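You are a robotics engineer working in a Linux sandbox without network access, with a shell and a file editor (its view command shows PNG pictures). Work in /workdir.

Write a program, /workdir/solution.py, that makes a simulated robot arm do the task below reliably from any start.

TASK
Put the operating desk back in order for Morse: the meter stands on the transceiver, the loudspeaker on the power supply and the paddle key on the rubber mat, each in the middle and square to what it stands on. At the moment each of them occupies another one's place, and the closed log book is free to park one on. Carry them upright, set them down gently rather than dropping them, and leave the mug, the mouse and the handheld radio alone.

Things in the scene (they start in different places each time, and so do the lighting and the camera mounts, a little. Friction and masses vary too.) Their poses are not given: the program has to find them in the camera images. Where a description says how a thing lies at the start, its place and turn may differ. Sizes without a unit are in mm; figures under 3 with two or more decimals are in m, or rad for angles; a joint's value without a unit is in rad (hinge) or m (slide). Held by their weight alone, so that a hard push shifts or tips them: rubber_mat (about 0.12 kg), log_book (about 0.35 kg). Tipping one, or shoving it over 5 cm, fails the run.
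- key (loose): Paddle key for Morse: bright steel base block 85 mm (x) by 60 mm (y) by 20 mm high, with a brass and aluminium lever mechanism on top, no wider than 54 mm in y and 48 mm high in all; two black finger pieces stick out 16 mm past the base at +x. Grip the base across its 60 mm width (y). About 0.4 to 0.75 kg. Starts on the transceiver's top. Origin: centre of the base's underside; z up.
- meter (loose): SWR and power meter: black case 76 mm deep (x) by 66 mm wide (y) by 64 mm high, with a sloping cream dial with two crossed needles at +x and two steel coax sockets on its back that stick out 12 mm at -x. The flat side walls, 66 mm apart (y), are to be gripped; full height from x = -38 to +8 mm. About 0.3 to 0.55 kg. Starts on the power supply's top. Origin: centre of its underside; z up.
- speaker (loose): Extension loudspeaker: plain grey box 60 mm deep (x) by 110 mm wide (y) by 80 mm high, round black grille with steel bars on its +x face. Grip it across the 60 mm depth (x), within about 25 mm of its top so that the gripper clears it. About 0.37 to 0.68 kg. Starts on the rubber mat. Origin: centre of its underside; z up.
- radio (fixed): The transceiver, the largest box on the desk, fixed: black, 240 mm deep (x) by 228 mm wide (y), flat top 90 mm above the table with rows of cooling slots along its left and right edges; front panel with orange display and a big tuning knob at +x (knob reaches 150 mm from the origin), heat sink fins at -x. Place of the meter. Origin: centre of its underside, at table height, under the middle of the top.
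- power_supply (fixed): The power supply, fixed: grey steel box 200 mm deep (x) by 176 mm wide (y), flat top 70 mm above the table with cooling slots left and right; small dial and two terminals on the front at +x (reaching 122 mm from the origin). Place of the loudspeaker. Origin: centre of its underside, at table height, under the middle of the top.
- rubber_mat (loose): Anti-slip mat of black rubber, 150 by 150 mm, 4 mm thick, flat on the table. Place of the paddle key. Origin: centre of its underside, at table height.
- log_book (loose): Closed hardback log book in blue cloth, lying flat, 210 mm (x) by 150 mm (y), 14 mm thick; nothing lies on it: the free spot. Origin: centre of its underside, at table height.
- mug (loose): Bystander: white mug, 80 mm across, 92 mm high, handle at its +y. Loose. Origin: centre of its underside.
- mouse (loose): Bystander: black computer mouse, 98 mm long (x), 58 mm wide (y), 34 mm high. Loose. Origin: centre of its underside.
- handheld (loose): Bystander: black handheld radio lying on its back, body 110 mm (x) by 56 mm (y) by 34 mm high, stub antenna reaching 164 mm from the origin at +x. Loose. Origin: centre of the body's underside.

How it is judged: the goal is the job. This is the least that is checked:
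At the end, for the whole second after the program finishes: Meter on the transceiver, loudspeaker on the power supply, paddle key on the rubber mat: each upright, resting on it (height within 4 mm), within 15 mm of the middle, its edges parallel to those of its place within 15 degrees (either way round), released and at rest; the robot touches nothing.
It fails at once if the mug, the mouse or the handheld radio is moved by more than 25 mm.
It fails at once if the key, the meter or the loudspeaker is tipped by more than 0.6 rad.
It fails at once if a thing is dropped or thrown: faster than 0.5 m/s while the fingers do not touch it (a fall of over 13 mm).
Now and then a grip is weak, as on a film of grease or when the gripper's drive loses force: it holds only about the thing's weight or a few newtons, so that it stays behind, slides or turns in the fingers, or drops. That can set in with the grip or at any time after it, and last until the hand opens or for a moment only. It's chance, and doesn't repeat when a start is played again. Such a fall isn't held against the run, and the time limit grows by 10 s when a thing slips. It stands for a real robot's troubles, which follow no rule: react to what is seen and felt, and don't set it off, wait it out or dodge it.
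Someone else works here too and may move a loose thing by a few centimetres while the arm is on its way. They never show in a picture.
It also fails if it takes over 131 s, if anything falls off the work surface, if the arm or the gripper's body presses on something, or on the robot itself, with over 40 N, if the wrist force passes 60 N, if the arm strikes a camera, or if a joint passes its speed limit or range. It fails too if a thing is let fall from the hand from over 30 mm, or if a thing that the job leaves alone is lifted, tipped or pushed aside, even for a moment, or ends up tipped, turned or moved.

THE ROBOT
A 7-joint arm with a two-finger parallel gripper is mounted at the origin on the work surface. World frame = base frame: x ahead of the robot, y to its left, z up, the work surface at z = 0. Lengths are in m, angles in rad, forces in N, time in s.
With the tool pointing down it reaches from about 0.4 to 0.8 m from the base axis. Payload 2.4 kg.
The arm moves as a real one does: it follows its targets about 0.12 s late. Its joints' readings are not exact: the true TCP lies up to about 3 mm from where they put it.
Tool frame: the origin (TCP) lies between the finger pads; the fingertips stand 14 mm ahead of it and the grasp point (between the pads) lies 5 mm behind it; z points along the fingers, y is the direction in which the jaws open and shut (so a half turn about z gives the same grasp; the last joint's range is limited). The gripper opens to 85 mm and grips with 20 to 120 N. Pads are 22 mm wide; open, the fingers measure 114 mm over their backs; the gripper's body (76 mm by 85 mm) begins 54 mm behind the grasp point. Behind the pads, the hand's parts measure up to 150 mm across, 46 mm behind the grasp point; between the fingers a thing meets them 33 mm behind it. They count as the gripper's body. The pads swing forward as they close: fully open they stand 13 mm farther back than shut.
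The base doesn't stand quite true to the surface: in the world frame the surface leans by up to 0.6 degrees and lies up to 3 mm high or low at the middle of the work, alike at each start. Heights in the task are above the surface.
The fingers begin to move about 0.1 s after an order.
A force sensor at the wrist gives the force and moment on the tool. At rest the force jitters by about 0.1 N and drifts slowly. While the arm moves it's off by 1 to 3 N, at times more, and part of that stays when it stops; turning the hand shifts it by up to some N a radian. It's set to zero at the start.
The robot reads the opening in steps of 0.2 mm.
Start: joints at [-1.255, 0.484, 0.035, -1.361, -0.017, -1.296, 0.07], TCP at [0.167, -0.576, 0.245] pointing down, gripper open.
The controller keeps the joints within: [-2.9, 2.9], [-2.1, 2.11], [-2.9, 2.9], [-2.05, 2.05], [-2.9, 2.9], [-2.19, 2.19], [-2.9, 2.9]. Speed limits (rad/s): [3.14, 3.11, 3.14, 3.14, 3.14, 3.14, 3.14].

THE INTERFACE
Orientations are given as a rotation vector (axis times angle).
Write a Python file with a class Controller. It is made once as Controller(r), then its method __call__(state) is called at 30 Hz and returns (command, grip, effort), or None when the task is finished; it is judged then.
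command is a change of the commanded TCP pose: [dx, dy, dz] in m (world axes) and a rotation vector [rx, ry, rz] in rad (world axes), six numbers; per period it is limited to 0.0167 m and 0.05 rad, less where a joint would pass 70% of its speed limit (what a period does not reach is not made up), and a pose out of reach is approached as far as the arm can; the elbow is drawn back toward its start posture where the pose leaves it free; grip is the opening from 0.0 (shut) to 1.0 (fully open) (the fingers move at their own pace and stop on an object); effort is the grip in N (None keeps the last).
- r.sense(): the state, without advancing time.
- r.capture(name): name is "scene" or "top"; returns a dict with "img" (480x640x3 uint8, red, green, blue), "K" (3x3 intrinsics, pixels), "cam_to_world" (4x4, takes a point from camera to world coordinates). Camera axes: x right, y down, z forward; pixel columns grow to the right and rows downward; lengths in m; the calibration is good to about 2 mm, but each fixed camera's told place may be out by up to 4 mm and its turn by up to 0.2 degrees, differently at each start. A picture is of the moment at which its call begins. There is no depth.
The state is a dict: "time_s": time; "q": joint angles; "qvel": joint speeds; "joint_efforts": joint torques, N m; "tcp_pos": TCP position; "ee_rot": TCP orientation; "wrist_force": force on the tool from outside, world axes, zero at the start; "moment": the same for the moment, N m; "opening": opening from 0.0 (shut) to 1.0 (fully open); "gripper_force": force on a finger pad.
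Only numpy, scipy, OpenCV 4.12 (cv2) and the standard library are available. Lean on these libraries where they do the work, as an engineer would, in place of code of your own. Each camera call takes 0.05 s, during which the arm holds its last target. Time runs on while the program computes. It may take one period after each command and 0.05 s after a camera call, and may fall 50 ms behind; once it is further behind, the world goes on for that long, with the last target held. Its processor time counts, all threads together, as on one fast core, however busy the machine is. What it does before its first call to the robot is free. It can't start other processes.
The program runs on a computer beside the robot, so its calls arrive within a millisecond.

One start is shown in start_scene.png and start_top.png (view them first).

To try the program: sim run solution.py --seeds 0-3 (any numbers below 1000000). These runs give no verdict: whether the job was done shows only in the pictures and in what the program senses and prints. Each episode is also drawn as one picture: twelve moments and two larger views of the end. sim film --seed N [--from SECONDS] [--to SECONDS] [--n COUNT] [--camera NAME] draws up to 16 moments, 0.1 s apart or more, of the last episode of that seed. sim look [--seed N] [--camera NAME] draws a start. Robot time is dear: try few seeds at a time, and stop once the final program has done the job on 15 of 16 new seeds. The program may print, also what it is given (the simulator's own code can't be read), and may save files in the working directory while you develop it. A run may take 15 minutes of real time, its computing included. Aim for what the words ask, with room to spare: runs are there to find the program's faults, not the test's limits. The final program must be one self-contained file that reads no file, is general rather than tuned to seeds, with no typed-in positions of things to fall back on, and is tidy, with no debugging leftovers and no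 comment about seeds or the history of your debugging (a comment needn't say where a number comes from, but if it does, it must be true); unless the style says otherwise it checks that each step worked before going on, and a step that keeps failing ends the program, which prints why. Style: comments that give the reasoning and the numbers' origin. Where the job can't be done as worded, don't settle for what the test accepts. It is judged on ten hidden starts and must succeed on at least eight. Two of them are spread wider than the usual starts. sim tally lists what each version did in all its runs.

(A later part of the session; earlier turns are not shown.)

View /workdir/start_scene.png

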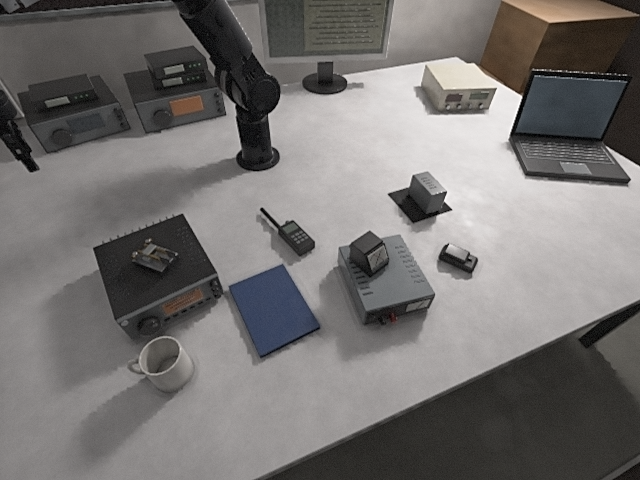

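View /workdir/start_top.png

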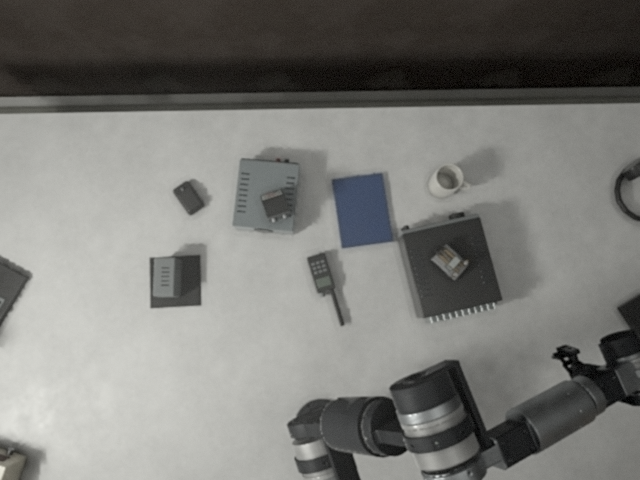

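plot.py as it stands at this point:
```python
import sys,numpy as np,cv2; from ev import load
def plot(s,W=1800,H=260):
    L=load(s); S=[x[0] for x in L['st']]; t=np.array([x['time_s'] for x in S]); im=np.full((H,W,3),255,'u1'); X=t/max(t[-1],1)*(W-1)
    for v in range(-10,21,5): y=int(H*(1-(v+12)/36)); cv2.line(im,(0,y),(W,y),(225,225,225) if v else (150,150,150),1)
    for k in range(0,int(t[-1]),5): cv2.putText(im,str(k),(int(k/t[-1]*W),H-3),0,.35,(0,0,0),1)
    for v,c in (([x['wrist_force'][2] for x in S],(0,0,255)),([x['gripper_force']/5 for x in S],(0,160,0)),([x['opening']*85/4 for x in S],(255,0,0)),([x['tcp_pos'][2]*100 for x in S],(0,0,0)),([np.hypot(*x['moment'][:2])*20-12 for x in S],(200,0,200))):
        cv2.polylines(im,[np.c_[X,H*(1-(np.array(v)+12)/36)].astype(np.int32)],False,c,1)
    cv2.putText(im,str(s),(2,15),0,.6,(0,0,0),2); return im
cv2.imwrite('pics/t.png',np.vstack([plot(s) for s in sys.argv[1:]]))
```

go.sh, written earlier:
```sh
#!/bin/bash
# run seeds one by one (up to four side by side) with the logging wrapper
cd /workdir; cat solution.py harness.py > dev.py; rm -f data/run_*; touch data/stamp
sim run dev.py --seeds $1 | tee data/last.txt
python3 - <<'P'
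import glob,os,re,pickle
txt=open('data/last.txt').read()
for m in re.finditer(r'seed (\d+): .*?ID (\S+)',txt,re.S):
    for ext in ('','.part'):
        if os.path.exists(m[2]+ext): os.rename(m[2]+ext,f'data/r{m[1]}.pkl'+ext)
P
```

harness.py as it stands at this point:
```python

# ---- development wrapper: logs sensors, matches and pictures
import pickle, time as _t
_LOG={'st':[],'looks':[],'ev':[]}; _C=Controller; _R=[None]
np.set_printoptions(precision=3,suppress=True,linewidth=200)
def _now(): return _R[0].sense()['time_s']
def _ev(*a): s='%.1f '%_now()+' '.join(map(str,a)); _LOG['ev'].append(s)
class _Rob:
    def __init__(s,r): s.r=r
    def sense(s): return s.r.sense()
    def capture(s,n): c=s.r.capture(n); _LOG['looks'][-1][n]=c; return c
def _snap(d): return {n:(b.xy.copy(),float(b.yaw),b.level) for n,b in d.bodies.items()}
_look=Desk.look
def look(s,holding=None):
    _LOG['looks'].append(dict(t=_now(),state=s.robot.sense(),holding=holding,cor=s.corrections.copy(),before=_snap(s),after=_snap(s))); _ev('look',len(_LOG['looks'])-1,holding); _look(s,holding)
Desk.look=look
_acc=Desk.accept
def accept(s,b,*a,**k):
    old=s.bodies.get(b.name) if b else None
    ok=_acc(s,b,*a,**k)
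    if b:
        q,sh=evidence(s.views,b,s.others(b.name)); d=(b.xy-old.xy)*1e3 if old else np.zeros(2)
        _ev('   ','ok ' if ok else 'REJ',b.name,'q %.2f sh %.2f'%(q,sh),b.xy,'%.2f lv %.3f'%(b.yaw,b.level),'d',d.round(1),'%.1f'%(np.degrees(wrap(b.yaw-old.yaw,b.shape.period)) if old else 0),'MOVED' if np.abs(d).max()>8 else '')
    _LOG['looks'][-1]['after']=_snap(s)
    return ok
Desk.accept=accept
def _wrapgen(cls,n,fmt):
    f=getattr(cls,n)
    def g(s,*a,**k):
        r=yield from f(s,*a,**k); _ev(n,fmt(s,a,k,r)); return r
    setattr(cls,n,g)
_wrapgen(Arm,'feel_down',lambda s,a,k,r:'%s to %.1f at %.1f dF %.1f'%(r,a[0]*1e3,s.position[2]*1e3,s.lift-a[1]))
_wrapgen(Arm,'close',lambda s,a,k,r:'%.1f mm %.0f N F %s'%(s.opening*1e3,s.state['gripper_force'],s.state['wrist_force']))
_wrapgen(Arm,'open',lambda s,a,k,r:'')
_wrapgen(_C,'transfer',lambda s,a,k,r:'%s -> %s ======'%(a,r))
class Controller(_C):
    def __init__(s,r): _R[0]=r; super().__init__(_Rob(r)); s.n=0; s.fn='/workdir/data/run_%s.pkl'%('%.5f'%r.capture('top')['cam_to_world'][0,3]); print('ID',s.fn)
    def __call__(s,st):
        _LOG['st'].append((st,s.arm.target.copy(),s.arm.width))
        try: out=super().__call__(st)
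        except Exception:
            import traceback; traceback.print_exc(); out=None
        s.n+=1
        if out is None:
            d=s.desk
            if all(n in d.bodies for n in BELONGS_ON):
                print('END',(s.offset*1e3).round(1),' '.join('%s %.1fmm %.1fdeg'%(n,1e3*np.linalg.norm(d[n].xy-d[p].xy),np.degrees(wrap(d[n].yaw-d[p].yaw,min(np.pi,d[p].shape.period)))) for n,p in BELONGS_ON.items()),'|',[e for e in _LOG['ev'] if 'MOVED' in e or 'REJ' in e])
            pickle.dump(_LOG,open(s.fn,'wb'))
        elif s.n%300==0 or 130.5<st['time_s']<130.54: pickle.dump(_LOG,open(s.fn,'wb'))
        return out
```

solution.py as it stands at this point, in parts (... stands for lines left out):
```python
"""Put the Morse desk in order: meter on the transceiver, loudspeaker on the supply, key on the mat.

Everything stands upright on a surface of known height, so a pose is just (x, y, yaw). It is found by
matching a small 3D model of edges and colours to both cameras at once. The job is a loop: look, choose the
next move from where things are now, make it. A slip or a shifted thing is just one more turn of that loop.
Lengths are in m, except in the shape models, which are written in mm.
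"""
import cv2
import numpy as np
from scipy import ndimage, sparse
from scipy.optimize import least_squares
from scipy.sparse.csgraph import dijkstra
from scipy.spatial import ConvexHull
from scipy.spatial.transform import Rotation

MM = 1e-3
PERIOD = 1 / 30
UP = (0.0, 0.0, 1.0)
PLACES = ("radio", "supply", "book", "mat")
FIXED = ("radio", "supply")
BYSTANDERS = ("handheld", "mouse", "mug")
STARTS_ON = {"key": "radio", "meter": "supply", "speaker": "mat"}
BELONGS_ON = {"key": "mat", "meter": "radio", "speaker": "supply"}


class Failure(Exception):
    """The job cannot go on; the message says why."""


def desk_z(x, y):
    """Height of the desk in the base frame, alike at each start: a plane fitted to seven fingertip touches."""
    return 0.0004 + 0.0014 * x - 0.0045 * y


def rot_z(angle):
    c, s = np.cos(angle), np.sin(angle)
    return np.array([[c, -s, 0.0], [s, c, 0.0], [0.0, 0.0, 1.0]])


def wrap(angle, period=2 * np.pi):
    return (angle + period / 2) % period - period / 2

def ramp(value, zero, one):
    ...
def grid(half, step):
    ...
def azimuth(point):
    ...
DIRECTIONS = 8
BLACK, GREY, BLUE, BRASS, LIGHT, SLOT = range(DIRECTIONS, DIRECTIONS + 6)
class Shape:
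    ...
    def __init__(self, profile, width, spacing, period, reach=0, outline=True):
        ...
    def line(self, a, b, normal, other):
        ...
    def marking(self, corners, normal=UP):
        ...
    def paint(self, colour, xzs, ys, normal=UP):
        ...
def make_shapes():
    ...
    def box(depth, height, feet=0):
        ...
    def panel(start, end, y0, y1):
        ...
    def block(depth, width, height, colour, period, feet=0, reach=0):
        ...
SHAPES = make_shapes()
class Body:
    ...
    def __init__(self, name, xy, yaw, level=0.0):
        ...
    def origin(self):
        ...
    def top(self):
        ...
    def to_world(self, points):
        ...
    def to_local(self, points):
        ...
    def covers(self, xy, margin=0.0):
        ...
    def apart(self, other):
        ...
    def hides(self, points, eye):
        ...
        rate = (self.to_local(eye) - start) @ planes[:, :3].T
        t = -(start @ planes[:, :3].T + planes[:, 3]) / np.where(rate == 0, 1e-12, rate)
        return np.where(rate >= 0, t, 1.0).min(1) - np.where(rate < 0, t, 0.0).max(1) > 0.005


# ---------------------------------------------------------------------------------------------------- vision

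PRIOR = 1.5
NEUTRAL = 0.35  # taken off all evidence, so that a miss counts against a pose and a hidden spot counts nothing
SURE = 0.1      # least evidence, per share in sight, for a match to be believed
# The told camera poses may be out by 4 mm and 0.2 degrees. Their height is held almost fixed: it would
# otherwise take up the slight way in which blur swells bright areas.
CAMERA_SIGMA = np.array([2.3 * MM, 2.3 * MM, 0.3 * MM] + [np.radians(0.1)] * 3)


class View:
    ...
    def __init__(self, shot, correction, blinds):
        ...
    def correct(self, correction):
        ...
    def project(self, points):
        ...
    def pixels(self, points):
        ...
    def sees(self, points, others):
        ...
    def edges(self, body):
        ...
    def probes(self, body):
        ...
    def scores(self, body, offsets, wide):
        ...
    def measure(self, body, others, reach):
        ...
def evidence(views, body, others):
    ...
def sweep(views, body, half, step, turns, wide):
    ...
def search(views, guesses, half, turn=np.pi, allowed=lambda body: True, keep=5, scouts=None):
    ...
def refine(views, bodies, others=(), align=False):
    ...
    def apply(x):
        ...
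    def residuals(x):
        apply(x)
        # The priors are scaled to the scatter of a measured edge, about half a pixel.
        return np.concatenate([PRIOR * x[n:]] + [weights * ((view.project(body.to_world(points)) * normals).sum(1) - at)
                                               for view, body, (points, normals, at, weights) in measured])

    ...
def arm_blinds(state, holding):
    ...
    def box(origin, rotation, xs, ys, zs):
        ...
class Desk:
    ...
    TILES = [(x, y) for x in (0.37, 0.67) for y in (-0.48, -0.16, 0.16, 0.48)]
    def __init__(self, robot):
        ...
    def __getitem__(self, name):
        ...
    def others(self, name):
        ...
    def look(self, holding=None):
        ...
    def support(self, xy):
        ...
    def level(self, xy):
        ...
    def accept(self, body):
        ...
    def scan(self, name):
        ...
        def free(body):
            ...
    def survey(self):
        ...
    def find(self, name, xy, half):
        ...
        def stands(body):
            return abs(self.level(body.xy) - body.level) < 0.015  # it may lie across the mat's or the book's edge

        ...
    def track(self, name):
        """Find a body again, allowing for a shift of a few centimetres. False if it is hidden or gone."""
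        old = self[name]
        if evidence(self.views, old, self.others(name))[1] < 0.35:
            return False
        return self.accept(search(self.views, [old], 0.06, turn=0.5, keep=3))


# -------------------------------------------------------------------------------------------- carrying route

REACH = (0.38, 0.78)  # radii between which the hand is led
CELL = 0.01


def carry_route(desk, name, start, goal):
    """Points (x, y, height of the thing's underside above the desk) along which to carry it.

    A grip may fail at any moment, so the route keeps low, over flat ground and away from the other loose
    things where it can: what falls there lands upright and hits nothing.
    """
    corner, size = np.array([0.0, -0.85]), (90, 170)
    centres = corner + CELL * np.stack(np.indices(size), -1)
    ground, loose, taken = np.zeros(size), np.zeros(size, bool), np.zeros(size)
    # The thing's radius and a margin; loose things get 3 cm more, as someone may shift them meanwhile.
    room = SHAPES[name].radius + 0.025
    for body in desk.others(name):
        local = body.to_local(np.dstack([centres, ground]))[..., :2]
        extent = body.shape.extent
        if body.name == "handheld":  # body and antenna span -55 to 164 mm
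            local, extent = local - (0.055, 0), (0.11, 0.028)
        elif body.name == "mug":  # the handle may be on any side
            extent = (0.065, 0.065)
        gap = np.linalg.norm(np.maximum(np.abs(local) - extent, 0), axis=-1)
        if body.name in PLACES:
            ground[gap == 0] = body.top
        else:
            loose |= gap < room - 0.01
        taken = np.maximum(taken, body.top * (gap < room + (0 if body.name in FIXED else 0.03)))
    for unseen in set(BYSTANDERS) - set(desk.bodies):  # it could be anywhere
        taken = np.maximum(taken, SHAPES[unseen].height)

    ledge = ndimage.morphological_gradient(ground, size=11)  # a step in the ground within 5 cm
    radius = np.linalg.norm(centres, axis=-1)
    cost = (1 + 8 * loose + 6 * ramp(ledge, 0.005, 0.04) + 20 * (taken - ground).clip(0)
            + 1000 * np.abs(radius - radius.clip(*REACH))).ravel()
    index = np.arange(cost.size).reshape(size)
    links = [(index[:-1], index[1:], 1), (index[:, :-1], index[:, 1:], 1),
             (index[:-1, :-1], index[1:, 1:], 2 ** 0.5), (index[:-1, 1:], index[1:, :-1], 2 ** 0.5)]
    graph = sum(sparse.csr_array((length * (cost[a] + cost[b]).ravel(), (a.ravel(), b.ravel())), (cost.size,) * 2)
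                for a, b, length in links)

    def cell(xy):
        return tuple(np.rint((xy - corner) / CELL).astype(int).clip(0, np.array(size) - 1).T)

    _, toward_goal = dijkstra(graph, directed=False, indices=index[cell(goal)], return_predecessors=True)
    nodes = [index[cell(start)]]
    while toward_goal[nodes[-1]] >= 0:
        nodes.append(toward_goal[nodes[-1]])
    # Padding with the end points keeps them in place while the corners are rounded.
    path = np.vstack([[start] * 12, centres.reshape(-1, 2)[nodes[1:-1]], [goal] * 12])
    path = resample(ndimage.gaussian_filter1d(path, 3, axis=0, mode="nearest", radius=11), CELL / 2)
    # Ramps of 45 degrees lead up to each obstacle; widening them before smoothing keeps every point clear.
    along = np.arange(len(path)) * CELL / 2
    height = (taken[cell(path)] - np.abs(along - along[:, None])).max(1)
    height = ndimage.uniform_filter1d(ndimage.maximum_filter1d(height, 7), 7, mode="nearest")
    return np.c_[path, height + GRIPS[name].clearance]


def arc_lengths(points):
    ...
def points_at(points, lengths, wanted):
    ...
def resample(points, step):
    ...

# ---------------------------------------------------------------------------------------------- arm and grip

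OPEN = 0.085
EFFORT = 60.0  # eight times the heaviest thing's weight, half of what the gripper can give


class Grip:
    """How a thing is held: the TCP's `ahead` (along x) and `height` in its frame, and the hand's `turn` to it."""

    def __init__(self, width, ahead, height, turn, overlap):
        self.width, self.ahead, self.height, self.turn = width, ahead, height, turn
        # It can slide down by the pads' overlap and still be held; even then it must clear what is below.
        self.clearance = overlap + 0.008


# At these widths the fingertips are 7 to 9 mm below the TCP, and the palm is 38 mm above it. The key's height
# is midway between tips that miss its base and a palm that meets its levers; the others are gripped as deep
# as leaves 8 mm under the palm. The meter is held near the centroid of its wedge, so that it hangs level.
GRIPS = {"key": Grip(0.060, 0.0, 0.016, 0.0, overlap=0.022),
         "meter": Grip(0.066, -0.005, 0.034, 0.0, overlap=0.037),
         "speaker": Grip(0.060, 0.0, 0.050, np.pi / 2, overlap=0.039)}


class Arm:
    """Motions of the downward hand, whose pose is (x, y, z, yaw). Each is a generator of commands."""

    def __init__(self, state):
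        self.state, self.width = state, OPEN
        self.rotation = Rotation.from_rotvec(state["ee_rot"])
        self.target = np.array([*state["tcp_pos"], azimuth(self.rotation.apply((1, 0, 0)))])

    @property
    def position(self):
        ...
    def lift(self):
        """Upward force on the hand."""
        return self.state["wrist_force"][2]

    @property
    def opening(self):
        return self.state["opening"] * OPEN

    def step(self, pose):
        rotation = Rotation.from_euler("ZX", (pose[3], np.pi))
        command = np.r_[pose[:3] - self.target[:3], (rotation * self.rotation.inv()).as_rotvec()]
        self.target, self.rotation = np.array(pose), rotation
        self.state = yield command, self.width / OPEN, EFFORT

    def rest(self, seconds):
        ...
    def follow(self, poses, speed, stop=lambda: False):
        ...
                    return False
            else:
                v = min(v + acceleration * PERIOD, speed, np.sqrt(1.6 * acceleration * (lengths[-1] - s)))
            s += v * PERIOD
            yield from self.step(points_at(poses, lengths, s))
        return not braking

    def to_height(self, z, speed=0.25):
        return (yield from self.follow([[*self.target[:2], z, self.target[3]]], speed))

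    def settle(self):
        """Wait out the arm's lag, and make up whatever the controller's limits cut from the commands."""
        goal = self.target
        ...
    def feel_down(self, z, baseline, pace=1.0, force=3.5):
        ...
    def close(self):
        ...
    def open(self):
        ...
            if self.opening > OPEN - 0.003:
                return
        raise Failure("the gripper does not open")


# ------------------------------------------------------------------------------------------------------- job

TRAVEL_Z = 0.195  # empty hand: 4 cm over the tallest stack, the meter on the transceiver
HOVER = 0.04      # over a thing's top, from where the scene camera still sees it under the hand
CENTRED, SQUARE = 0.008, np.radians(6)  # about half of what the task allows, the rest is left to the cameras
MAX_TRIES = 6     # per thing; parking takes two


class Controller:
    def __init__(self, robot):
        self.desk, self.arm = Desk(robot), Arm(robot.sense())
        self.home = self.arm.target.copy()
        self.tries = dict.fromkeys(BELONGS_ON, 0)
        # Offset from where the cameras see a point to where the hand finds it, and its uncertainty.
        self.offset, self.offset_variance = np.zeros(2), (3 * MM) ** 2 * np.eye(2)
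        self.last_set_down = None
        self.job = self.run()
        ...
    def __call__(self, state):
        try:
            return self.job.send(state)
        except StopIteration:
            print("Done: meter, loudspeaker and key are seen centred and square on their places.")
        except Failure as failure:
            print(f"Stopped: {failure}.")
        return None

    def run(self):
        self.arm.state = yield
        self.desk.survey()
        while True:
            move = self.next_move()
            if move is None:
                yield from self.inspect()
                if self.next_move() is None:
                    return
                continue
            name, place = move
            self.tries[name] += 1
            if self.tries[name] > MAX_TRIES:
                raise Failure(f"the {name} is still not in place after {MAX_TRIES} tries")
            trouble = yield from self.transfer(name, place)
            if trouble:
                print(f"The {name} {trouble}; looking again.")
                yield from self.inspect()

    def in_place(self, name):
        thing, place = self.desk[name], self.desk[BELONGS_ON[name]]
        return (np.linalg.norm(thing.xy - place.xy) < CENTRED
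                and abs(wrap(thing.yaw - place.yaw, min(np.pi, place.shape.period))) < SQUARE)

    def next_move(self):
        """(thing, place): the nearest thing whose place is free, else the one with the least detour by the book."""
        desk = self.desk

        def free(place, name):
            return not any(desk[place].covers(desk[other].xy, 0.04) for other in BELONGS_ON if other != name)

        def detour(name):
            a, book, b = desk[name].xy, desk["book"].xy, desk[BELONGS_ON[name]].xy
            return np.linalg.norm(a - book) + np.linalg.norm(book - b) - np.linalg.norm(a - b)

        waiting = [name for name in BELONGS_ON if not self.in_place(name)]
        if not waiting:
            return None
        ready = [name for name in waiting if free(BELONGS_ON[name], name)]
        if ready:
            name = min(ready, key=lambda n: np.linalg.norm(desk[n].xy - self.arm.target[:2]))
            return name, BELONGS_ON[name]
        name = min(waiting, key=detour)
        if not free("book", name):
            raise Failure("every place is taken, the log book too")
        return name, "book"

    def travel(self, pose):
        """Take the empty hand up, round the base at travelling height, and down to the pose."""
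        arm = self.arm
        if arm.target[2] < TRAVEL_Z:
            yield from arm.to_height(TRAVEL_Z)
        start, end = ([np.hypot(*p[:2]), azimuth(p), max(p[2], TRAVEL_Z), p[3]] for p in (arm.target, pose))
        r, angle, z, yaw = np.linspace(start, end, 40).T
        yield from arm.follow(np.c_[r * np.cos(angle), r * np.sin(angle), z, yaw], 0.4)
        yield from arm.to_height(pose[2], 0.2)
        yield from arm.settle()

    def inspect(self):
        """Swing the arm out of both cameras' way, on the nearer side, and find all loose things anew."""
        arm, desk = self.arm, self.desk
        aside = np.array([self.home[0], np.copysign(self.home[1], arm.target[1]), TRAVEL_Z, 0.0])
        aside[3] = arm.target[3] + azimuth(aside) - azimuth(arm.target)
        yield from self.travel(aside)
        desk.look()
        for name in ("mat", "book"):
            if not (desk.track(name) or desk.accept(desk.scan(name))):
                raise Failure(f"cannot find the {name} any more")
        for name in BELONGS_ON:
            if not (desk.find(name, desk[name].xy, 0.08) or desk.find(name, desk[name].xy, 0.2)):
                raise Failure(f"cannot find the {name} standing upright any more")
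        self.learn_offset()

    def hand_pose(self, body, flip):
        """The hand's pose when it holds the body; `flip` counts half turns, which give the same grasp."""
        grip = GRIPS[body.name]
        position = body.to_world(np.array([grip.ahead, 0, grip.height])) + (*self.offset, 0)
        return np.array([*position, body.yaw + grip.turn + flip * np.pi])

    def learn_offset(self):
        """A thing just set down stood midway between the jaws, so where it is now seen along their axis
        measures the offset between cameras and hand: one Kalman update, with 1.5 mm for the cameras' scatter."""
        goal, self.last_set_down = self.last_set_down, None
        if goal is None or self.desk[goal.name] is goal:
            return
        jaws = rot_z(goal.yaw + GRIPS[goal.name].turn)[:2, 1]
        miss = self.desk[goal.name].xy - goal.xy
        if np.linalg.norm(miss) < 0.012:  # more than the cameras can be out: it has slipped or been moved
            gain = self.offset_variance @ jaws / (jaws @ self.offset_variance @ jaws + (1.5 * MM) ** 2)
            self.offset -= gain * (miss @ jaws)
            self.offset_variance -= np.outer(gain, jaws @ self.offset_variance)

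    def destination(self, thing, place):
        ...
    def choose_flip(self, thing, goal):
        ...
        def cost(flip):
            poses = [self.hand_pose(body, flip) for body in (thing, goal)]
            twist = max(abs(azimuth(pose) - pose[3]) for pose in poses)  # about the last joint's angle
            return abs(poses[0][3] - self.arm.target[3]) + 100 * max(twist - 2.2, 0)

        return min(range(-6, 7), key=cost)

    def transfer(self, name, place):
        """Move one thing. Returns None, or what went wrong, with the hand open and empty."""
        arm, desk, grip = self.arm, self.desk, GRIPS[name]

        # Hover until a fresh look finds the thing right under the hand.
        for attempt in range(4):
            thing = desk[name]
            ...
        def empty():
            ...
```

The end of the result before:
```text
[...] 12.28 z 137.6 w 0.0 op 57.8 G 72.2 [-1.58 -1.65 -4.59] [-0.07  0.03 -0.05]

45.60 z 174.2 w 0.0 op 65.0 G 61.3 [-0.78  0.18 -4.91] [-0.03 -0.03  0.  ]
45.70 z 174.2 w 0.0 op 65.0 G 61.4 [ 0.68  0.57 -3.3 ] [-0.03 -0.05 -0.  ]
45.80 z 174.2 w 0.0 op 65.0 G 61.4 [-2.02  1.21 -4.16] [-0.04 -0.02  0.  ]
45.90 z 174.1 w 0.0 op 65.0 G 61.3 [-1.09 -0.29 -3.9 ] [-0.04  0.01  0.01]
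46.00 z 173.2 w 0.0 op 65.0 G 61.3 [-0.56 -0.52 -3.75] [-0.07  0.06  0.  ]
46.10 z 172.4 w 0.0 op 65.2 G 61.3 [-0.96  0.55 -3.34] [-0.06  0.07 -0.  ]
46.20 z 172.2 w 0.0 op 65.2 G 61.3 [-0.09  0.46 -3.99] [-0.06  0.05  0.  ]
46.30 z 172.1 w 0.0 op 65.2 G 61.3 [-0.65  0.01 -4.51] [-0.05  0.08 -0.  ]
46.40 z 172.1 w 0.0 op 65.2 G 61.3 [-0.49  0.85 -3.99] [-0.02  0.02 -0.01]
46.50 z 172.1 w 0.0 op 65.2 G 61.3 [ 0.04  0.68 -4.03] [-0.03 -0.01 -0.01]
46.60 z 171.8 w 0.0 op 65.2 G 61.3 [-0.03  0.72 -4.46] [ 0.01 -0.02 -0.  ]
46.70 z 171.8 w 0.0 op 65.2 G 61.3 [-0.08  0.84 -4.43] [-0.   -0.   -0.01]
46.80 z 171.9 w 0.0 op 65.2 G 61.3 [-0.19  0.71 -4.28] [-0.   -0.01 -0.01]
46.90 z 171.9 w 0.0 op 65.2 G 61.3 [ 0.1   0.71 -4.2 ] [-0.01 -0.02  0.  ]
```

```bash
cd /workdir; python3 - <<'E'
s=open('solution.py').read()
def rep(a,b):
    global s
    assert s.count(a)==1,a
    s=s.replace(a,b)
def between(a,b,new):
    global s
    i=s.index(a); j=s.index(b,i) if b else len(s); s=s[:i]+new+s[j:]
rep("PRIOR = 1.5\n","")
rep('''        # The priors are scaled to the scatter of a measured edge, about half a pixel.
        return np.concatenate([PRIOR * x[n:]] + [weights * ((view.project(body.to_world(points)) * normals).sum(1) - at)
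                                               for view, body, (points, normals, at, weights) in measured])
''','''        misses = [weights * ((view.project(body.to_world(points)) * normals).sum(1) - at)
                  for view, body, (points, normals, at, weights) in measured]
        # The samples of an edge err together, so one sigma of a camera's pose weighs as much as 1.5 pixels.
        return np.concatenate(misses + [1.5 * x[n:]])
''')
rep('''class Failure(Exception):
    """The job cannot go on; the message says why."""
''','''class Failure(Exception):
    """The job cannot go on; the message says why."""


class Setback(Exception):
    """A move went wrong but can be tried again. The hand is open and empty."""

    def __init__(self, what, lost=False):
        super().__init__(what)
        self.lost = lost  # the thing has to be searched for
''')
rep('''            return abs(self.level(body.xy) - body.level) < 0.015  # it may lie across the mat's or the book's edge
''','''            return self.level(body.xy) == body.level
''')
rep('''        return self.accept(search(self.views, [old], 0.06, turn=0.5, keep=3))
''','''        body = search(self.views, [old], 0.06, turn=0.5, keep=3)
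        if name in BELONGS_ON and self.level(body.xy) != body.level:  # now on another surface
            return self.find(name, old.xy, 0.06)
        return self.accept(body)
''')
rep("REACH = (0.38, 0.78)  # radii between which the hand is led","REACH = (0.43, 0.78)  # radii between which the hand is led; nearer in, the elbow is at its limit")
rep('''    """Points (x, y, height of the thing's underside above the desk) along which to carry it.
''','''    """Points (x, y, height of the thing's underside above the desk) along which to carry it, and for each
    whether the thing could be put down there.
''')
rep('''    return np.c_[path, height + GRIPS[name].clearance]
''','''    safe = ndimage.minimum_filter((ledge == 0) & ~loose, size=7)  # with 3 cm to brake in
    return np.c_[path, height + GRIPS[name].clearance], safe[cell(path)]
''')
between('class Grip:','class Arm:','''class Grip:
    """How a thing is held: the TCP's `ahead` (along x) and `height` in its frame, and the hand's `turn` to it."""

    def __init__(self, name, width, ahead, height, turn, face):
        self.width, self.ahead, self.height, self.turn = width, ahead, height, turn
        tips = height - 0.009  # at these widths the fingertips are at most 9 mm below the TCP (by touch)
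        # Gripped on side faces `face` high, it can slide down this far and still be held.
        self.slide = face - tips
        # It is carried high enough that, sliding or fallen, it drags on nothing and the fingers pass over it.
        self.clearance = SHAPES[name].height - tips + 0.008


# The palm is 38 mm above the TCP. The key's height is midway between tips that miss its base and a palm that
# meets its levers; the others are gripped as deep as leaves 8 mm under the palm. The meter is held at the
# centroid of its wedge, so that it hangs level.
GRIPS = {"key": Grip("key", 0.060, 0.0, 0.016, 0.0, face=0.020),
         "meter": Grip("meter", 0.066, -0.005, 0.034, 0.0, face=0.064),
         "speaker": Grip("speaker", 0.060, 0.0, 0.050, np.pi / 2, face=0.080)}


''')
rep('''        self.state, self.width = state, OPEN
''','''        self.state, self.width = state, OPEN
        self.pad_forces = deque(maxlen=4)
''')
rep("import cv2\n","from collections import deque\n\nimport cv2\n")
rep('''    def step(self, pose):
''','''    @property
    def empty(self):
        """The fingers have reached the width ordered, so nothing is between them."""
        return self.opening < self.width + 0.004

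    @property
    def weak(self):
        """The pads have pressed with under half the effort for four periods running."""
        return max(self.pad_forces) < EFFORT / 2

    def step(self, pose):
''')
rep('''self.width / OPEN, EFFORT
''','''self.width / OPEN, EFFORT
        self.pad_forces.append(self.state["gripper_force"])
''')
between('    def to_height(','    def open(','''    def to_height(self, z, speed=0.25, stop=lambda: False):
        return (yield from self.follow([[*self.target[:2], z, self.target[3]]], speed, stop))

    def settle(self):
        """Wait out the arm's lag, and make up whatever the controller's limits cut from the commands."""
        goal = self.target
        for _ in range(3):
            for _ in range(5):
                yield from self.rest(0.25)
                rotation = Rotation.from_rotvec(self.state["ee_rot"])
                error = (rotation * self.rotation.inv()).as_rotvec()
                if np.linalg.norm(self.position - goal[:3]) < 0.003 and np.linalg.norm(error) < 0.015:
                    return
            self.target, self.rotation = np.array([*self.position, goal[3] + error[2]]), rotation
            yield from self.follow([goal], 0.1)
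        raise Failure(f"the arm cannot reach {goal[:3].round(3)}")

    def feel_down(self, z, limit, pace=1.0):
        """Go down to z, or until the upward force passes `limit`. True on contact.

        At contact the arm's lag (0.19 s with the reaction) turns into force by its stiffness, measured at about
        2.7 / r^2 N/mm at radius r. Full pace keeps that near 30 N, half the wrist's limit.
        """
        speed = pace * min(0.058 * (self.target[:2] ** 2).sum(), 0.03)
        while self.lift < limit:
            if self.target[2] <= z:
                return False
            yield from self.step(np.array([*self.target[:2], max(self.target[2] - speed * PERIOD, z), self.target[3]]))
        yield from self.step(np.array([*self.target[:2], self.position[2], self.target[3]]))  # drop the lead
        return True

    def close(self, width):
        """Close at 45 mm/s, so that the pads ease a thing to the middle rather than knock it there.

        The order is for only 16 mm less than its width: should it slip out, the pads neither swing down onto
        its top nor catch the key by its levers.
        """
        for self.width in np.arange(OPEN, width - 0.016, -0.045 * PERIOD):
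            yield from self.rest(PERIOD)
        yield from self.rest(0.2)

''')
between('TRAVEL_Z = ','class Controller','''TRAVEL_Z = 0.195  # empty hand: 4 cm over the tallest stack, the meter on the transceiver
HOVER = 0.04      # over a thing's top, from where the scene camera still sees it under the hand
# A thing is set right again if it is seen out by over half of the 15 mm and 15 degrees allowed. After LATE
# another move (about 20 s with its check) might overrun the 131 s, so only a near miss is still worth it.
CENTRED, SQUARE, LATE = 0.008, np.radians(8), 105.0
MAX_TRIES = 6     # per thing; parking takes two


''')
between('    def run(self):','    def next_move','''    def run(self):
        self.arm.state = yield
        self.desk.survey()
        while True:
            move = self.next_move()
            if move is None:
                yield from self.inspect()
                if self.next_move() is None:
                    return
                continue
            name, place = move
            self.tries[name] += 1
            if self.tries[name] > MAX_TRIES:
                raise Failure(f"the {name} is still not in place after {MAX_TRIES} tries")
            try:
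                yield from self.transfer(name, place)
            except Setback as setback:
                print(f"At {self.arm.state['time_s']:.0f} s the {name} {setback}; trying again.")
                if setback.lost:
                    yield from self.inspect(lost=name)

    def misplacement(self, name):
        """How far a thing is from the middle of its place, and how far from square to it."""
        thing, place = self.desk[name], self.desk[BELONGS_ON[name]]
        return np.linalg.norm(thing.xy - place.xy), abs(wrap(thing.yaw - place.yaw, min(np.pi, place.shape.period)))

    def in_place(self, name):
        distance, angle = self.misplacement(name)
        slack = 1.6 if self.arm.state["time_s"] > LATE else 1.0
        return distance < slack * CENTRED and angle < slack * SQUARE

''')
rep('''            print("Done: meter, loudspeaker and key are seen centred and square on their places.")
''','''            for name, place in BELONGS_ON.items():
                distance, angle = self.misplacement(name)
                print(f"Done: the {name} is seen on the {place}, {distance / MM:.0f} mm from the middle and "
                      f"{np.degrees(angle):.0f} degrees from square.")
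''')
rep('''        """(thing, place): the nearest thing whose place is free, else the one with the least detour by the book."""
''','''        """(thing, place), or None when all is in order. A thing whose place is free goes there, the farthest
        from it first; if there is none, the one with the least detour is parked on the book."""
''')
rep("name = min(ready, key=lambda n: np.linalg.norm(desk[n].xy - self.arm.target[:2]))","name = max(ready, key=self.misplacement)")
between('    def travel(','    def hand_pose','''    def travel(self, pose):
        """Take the empty hand up, round the base at travelling height, and down to the pose."""
        arm = self.arm
        hop = np.linalg.norm(pose[:2] - arm.target[:2]) < 0.06  # too short to meet a neighbour
        height = max(pose[2], 0.0 if hop else TRAVEL_Z)
        if arm.target[2] < height:
            yield from arm.to_height(height)
        start = (np.hypot(*arm.target[:2]), azimuth(arm.target), *arm.target[2:])
        r, angle, z, yaw = np.linspace(start, (np.hypot(*pose[:2]), azimuth(pose), height, pose[3]), 40).T
        yield from arm.follow(np.c_[r * np.cos(angle), r * np.sin(angle), z, yaw], 0.4)
        yield from arm.to_height(pose[2], 0.2)
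        yield from arm.settle()

    def inspect(self, lost=None):
        """Swing the arm out of both cameras' way, to its start or the mirror image, and find things anew."""
        arm, desk = self.arm, self.desk
        aside = np.array([self.home[0], np.copysign(self.home[1], arm.target[1]), TRAVEL_Z, 0.0])
        aside[3] = arm.target[3] + azimuth(aside) - azimuth(arm.target)
        yield from self.travel(aside)
        desk.look()
        for name in ("mat", "book"):
            if not (desk.track(name) or desk.accept(desk.scan(name))):
                raise Failure(f"cannot find the {name} any more")
        for name in BELONGS_ON:
            xy = desk[name].xy
            if not (desk.find(name, xy, 0.12 if name == lost else 0.07) or desk.find(name, xy, 0.22)):
                raise Failure(f"cannot find the {name} standing upright any more")
        self.learn_offset()

''')
rep("if np.linalg.norm(miss) < 0.012:  #","if np.linalg.norm(miss) < 0.015:  #")
between('    def transfer(',None,'''    def straddle(self, name, place):
        """Bring the open fingers down on both sides of the thing. Returns the flip of the grasp."""
        arm, desk = self.arm, self.desk
        landings = 0
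        for _ in range(6):
            expected = desk[name]
            hover = self.hand_pose(expected, self.choose_flip(expected, self.destination(expected, place)))
            hover[2] = expected.origin[2] + expected.shape.height + HOVER
            yield from self.travel(hover)
            # Someone may have moved it while the arm was on its way.
            desk.look()
            if not desk.track(name):
                raise Setback("is not where it was", lost=True)
            thing = desk[name]
            if thing.apart(expected) > 0.015:
                landings = 0
                continue
            for other in set(desk.bodies) - {name, *FIXED}:
                desk.track(other)
            self.learn_offset()

            flip = self.choose_flip(thing, self.destination(thing, place))
            grasp = self.hand_pose(thing, flip)
            # If a finger landed on it though it had not moved, the cameras are out: try to either side.
            grasp[:2] += (0.0, 0.006, -0.006)[landings % 3] * rot_z(grasp[3])[:2, 1]
            yield from arm.follow([[*grasp[:2], hover[2] - HOVER + 0.008, grasp[3]]], 0.15)
            limit = (yield from arm.rest(0.3)) + 5.0
            if not (yield from arm.feel_down(grasp[2], limit)) or arm.position[2] < grasp[2] + 0.004:
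                return flip
            landings += 1
        raise Setback("cannot be straddled", lost=True)

    def carry(self, name, end):
        """Lift the thing and carry it to above the hand pose `end`. False if the carry is broken off, because
        it is gone, or because the grip has gone weak over ground where it can be put down."""
        arm = self.arm
        route, safe = carry_route(self.desk, name, arm.target[:2], end[:2])
        z = desk_z(*route.T[:2]) + route[:, 2] + GRIPS[name].height
        yaw = np.linspace(arm.target[3], end[3], len(route))

        def stop():
            here = np.linalg.norm(route[:, :2] - arm.target[:2], axis=1).argmin()
            return arm.empty or (arm.weak and (safe[here] or here == 0))

        return ((yield from arm.to_height(z[0], 0.12, stop))
                and (yield from arm.follow(np.c_[route[:, :2], z, yaw], 0.3, stop)))

    def set_down(self, name, level, unloaded):
        """Lower the thing until the surface is felt to bear it, and only then let go."""
        arm, grip = self.arm, GRIPS[name]
        z = desk_z(*arm.target[:2]) + level + grip.height
        # It may have slid down in the fingers, so the feeling starts early; the last 5 mm are slower still.
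        yield from arm.to_height(min(arm.target[2], z + grip.slide + 0.008), 0.12, lambda: arm.empty)
        loaded = yield from arm.rest(0.3)
        limit = max(unloaded + 2.0, loaded + 3.5)
        if not (arm.empty or (yield from arm.feel_down(z + 0.005, limit))
                or (yield from arm.feel_down(z - 0.02, limit, pace=0.35))):
            raise Failure(f"no surface is felt under the {name}")
        yield from arm.rest(0.15)
        slipped = arm.empty
        yield from arm.open()
        if slipped:
            raise Setback("slipped from the fingers", lost=True)

    def transfer(self, name, place):
        """Move one thing to the middle of a place, or raise a Setback."""
        arm, desk = self.arm, self.desk
        flip = yield from self.straddle(name, place)
        thing, grip = desk[name], GRIPS[name]
        unloaded = yield from arm.rest(0.25)
        yield from arm.close(grip.width)
        if abs(arm.opening - grip.width) > 0.004:
            yield from arm.open()
            raise Setback("is not squarely between the fingers", lost=True)

        grasp, start, start_yaw = arm.target, thing.xy, thing.yaw
        for _ in range(3):
            goal = self.destination(thing, place)
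            arrived = yield from self.carry(name, self.hand_pose(goal, flip))
            # The estimate moves with the hand, so that a search for a fallen thing starts in the right spot.
            thing.xy, thing.yaw = start + (arm.target - grasp)[:2], start_yaw + (arm.target - grasp)[3]
            thing.level = desk.level(thing.xy)
            if not arrived:
                yield from self.set_down(name, thing.level, unloaded)
                raise Setback("was held too weakly and has been put down")
            yield from arm.settle()
            if place in FIXED:
                break
            # The mat or the book may have been shifted meanwhile.
            desk.look(holding=name)
            if not desk.track(place) or self.destination(thing, place).apart(goal) < 0.003:
                break
        yield from self.set_down(name, goal.level, unloaded)
        desk.bodies[name] = self.last_set_down = goal
''')
open('solution.py','w').write(s)
h=open('harness.py').read()
h=h.replace("""        r=yield from f(s,*a,**k); _ev(n,fmt(s,a,k,r)); return r""","""        try: r=yield from f(s,*a,**k)
        except Setback as e: _ev(n,fmt(s,a,k,str(e))); raise
        _ev(n,fmt(s,a,k,r)); return r""").replace("dF %.1f","over %.1f")
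open('harness.py','w').write(h)
E
sed -i 's/tee data\/last.txt/tee data\/last.txt | grep -v "ID \\|printed\\|Done:\\|drawn"/' go.sh; python3 tv.py | grep -c -v "FLIP\|cannot"; ./go.sh 9-16; python3 plot.py 9 10 11 12 13 14 15 16
```

View /workdir/pics/t.png

```text
24
seed 9: ran (69.29 s, 5.38 s of it while the program computed)
  peaks (forces smoothed over 0.04 s; joint_speed as a share of its limit): {'wrist_N': 10.93, 'joint_speed': 0.34}
    END [-1.3 -0.2] key 2.3mm 0.6deg meter 1.8mm 3.1deg speaker 1.6mm 0.4deg | []
seed 10: ran (65.15 s, 5.0 s of it while the program computed)
  peaks (forces smoothed over 0.04 s; joint_speed as a share of its limit): {'wrist_N': 13.22, 'joint_speed': 0.41}
    END [0.2 1.7] key 2.8mm -0.8deg meter 3.0mm -0.9deg speaker 6.2mm -2.7deg | []
seed 11: ran (64.53 s, 4.64 s of it while the program computed)
  peaks (forces smoothed over 0.04 s; joint_speed as a share of its limit): {'wrist_N': 16.91, 'joint_speed': 0.43}
    END [3.9 2.7] key 3.0mm -1.4deg meter 2.4mm -0.2deg speaker 2.5mm -0.6deg | ['36.6     ok  mouse q 0.24 sh 2.00 [ 0.715 -0.401] -0.08 lv 0.000 d [12.5 -1.3] 0.0 MOVED', '49.7     ok  mouse q 0.24 sh 2.00 [ 0.703 -0.4  ] -0.08 lv 0.000 d [-12.5   1.2] 0.0 MOVED']
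seed 12: ran (66.42 s, 5.13 s of it while the program computed)
  peaks (forces smoothed over 0.04 s; joint_speed as a share of its limit): {'wrist_N': 19.87, 'joint_speed': 0.34}
    END [1.6 0.7] key 4.4mm -0.6deg meter 3.3mm -0.9deg speaker 6.6mm 0.5deg | []
seed 13: ran (67.23 s, 4.72 s of it while the program computed)
  peaks (forces smoothed over 0.04 s; joint_speed as a share of its limit): {'wrist_N': 13.45, 'joint_speed': 0.43}
    END [-0.4  0.1] key 1.8mm 0.0deg meter 2.7mm 2.7deg speaker 1.9mm 0.3deg | []
seed 14: ran (66.7 s, 4.38 s of it while the program computed)
  peaks (forces smoothed over 0.04 s; joint_speed as a share of its limit): {'wrist_N': 23.61, 'joint_speed': 0.46}
    END [0.8 0.5] key 2.2mm -1.6deg meter 0.8mm 2.9deg speaker 2.4mm -2.2deg | []
seed 15: ran (65.83 s, 4.67 s of it while the program computed)
  peaks (forces smoothed over 0.04 s; joint_speed as a share of its limit): {'wrist_N': 10.98, 'joint_speed': 0.33}
    END [-1.7  1.6] key 4.0mm 0.0deg meter 2.5mm 0.1deg speaker 1.6mm -0.1deg | []
seed 16: ran (68.75 s, 4.77 s of it while the program computed)
  peaks (forces smoothed over 0.04 s; joint_speed as a share of its limit): {'wrist_N': 11.1, 'joint_speed': 0.29}
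    END [-1.5  0.5] key 1.6mm -0.6deg meter 2.9mm -0.9deg speaker 1.8mm -0.1deg | []
8 run
```

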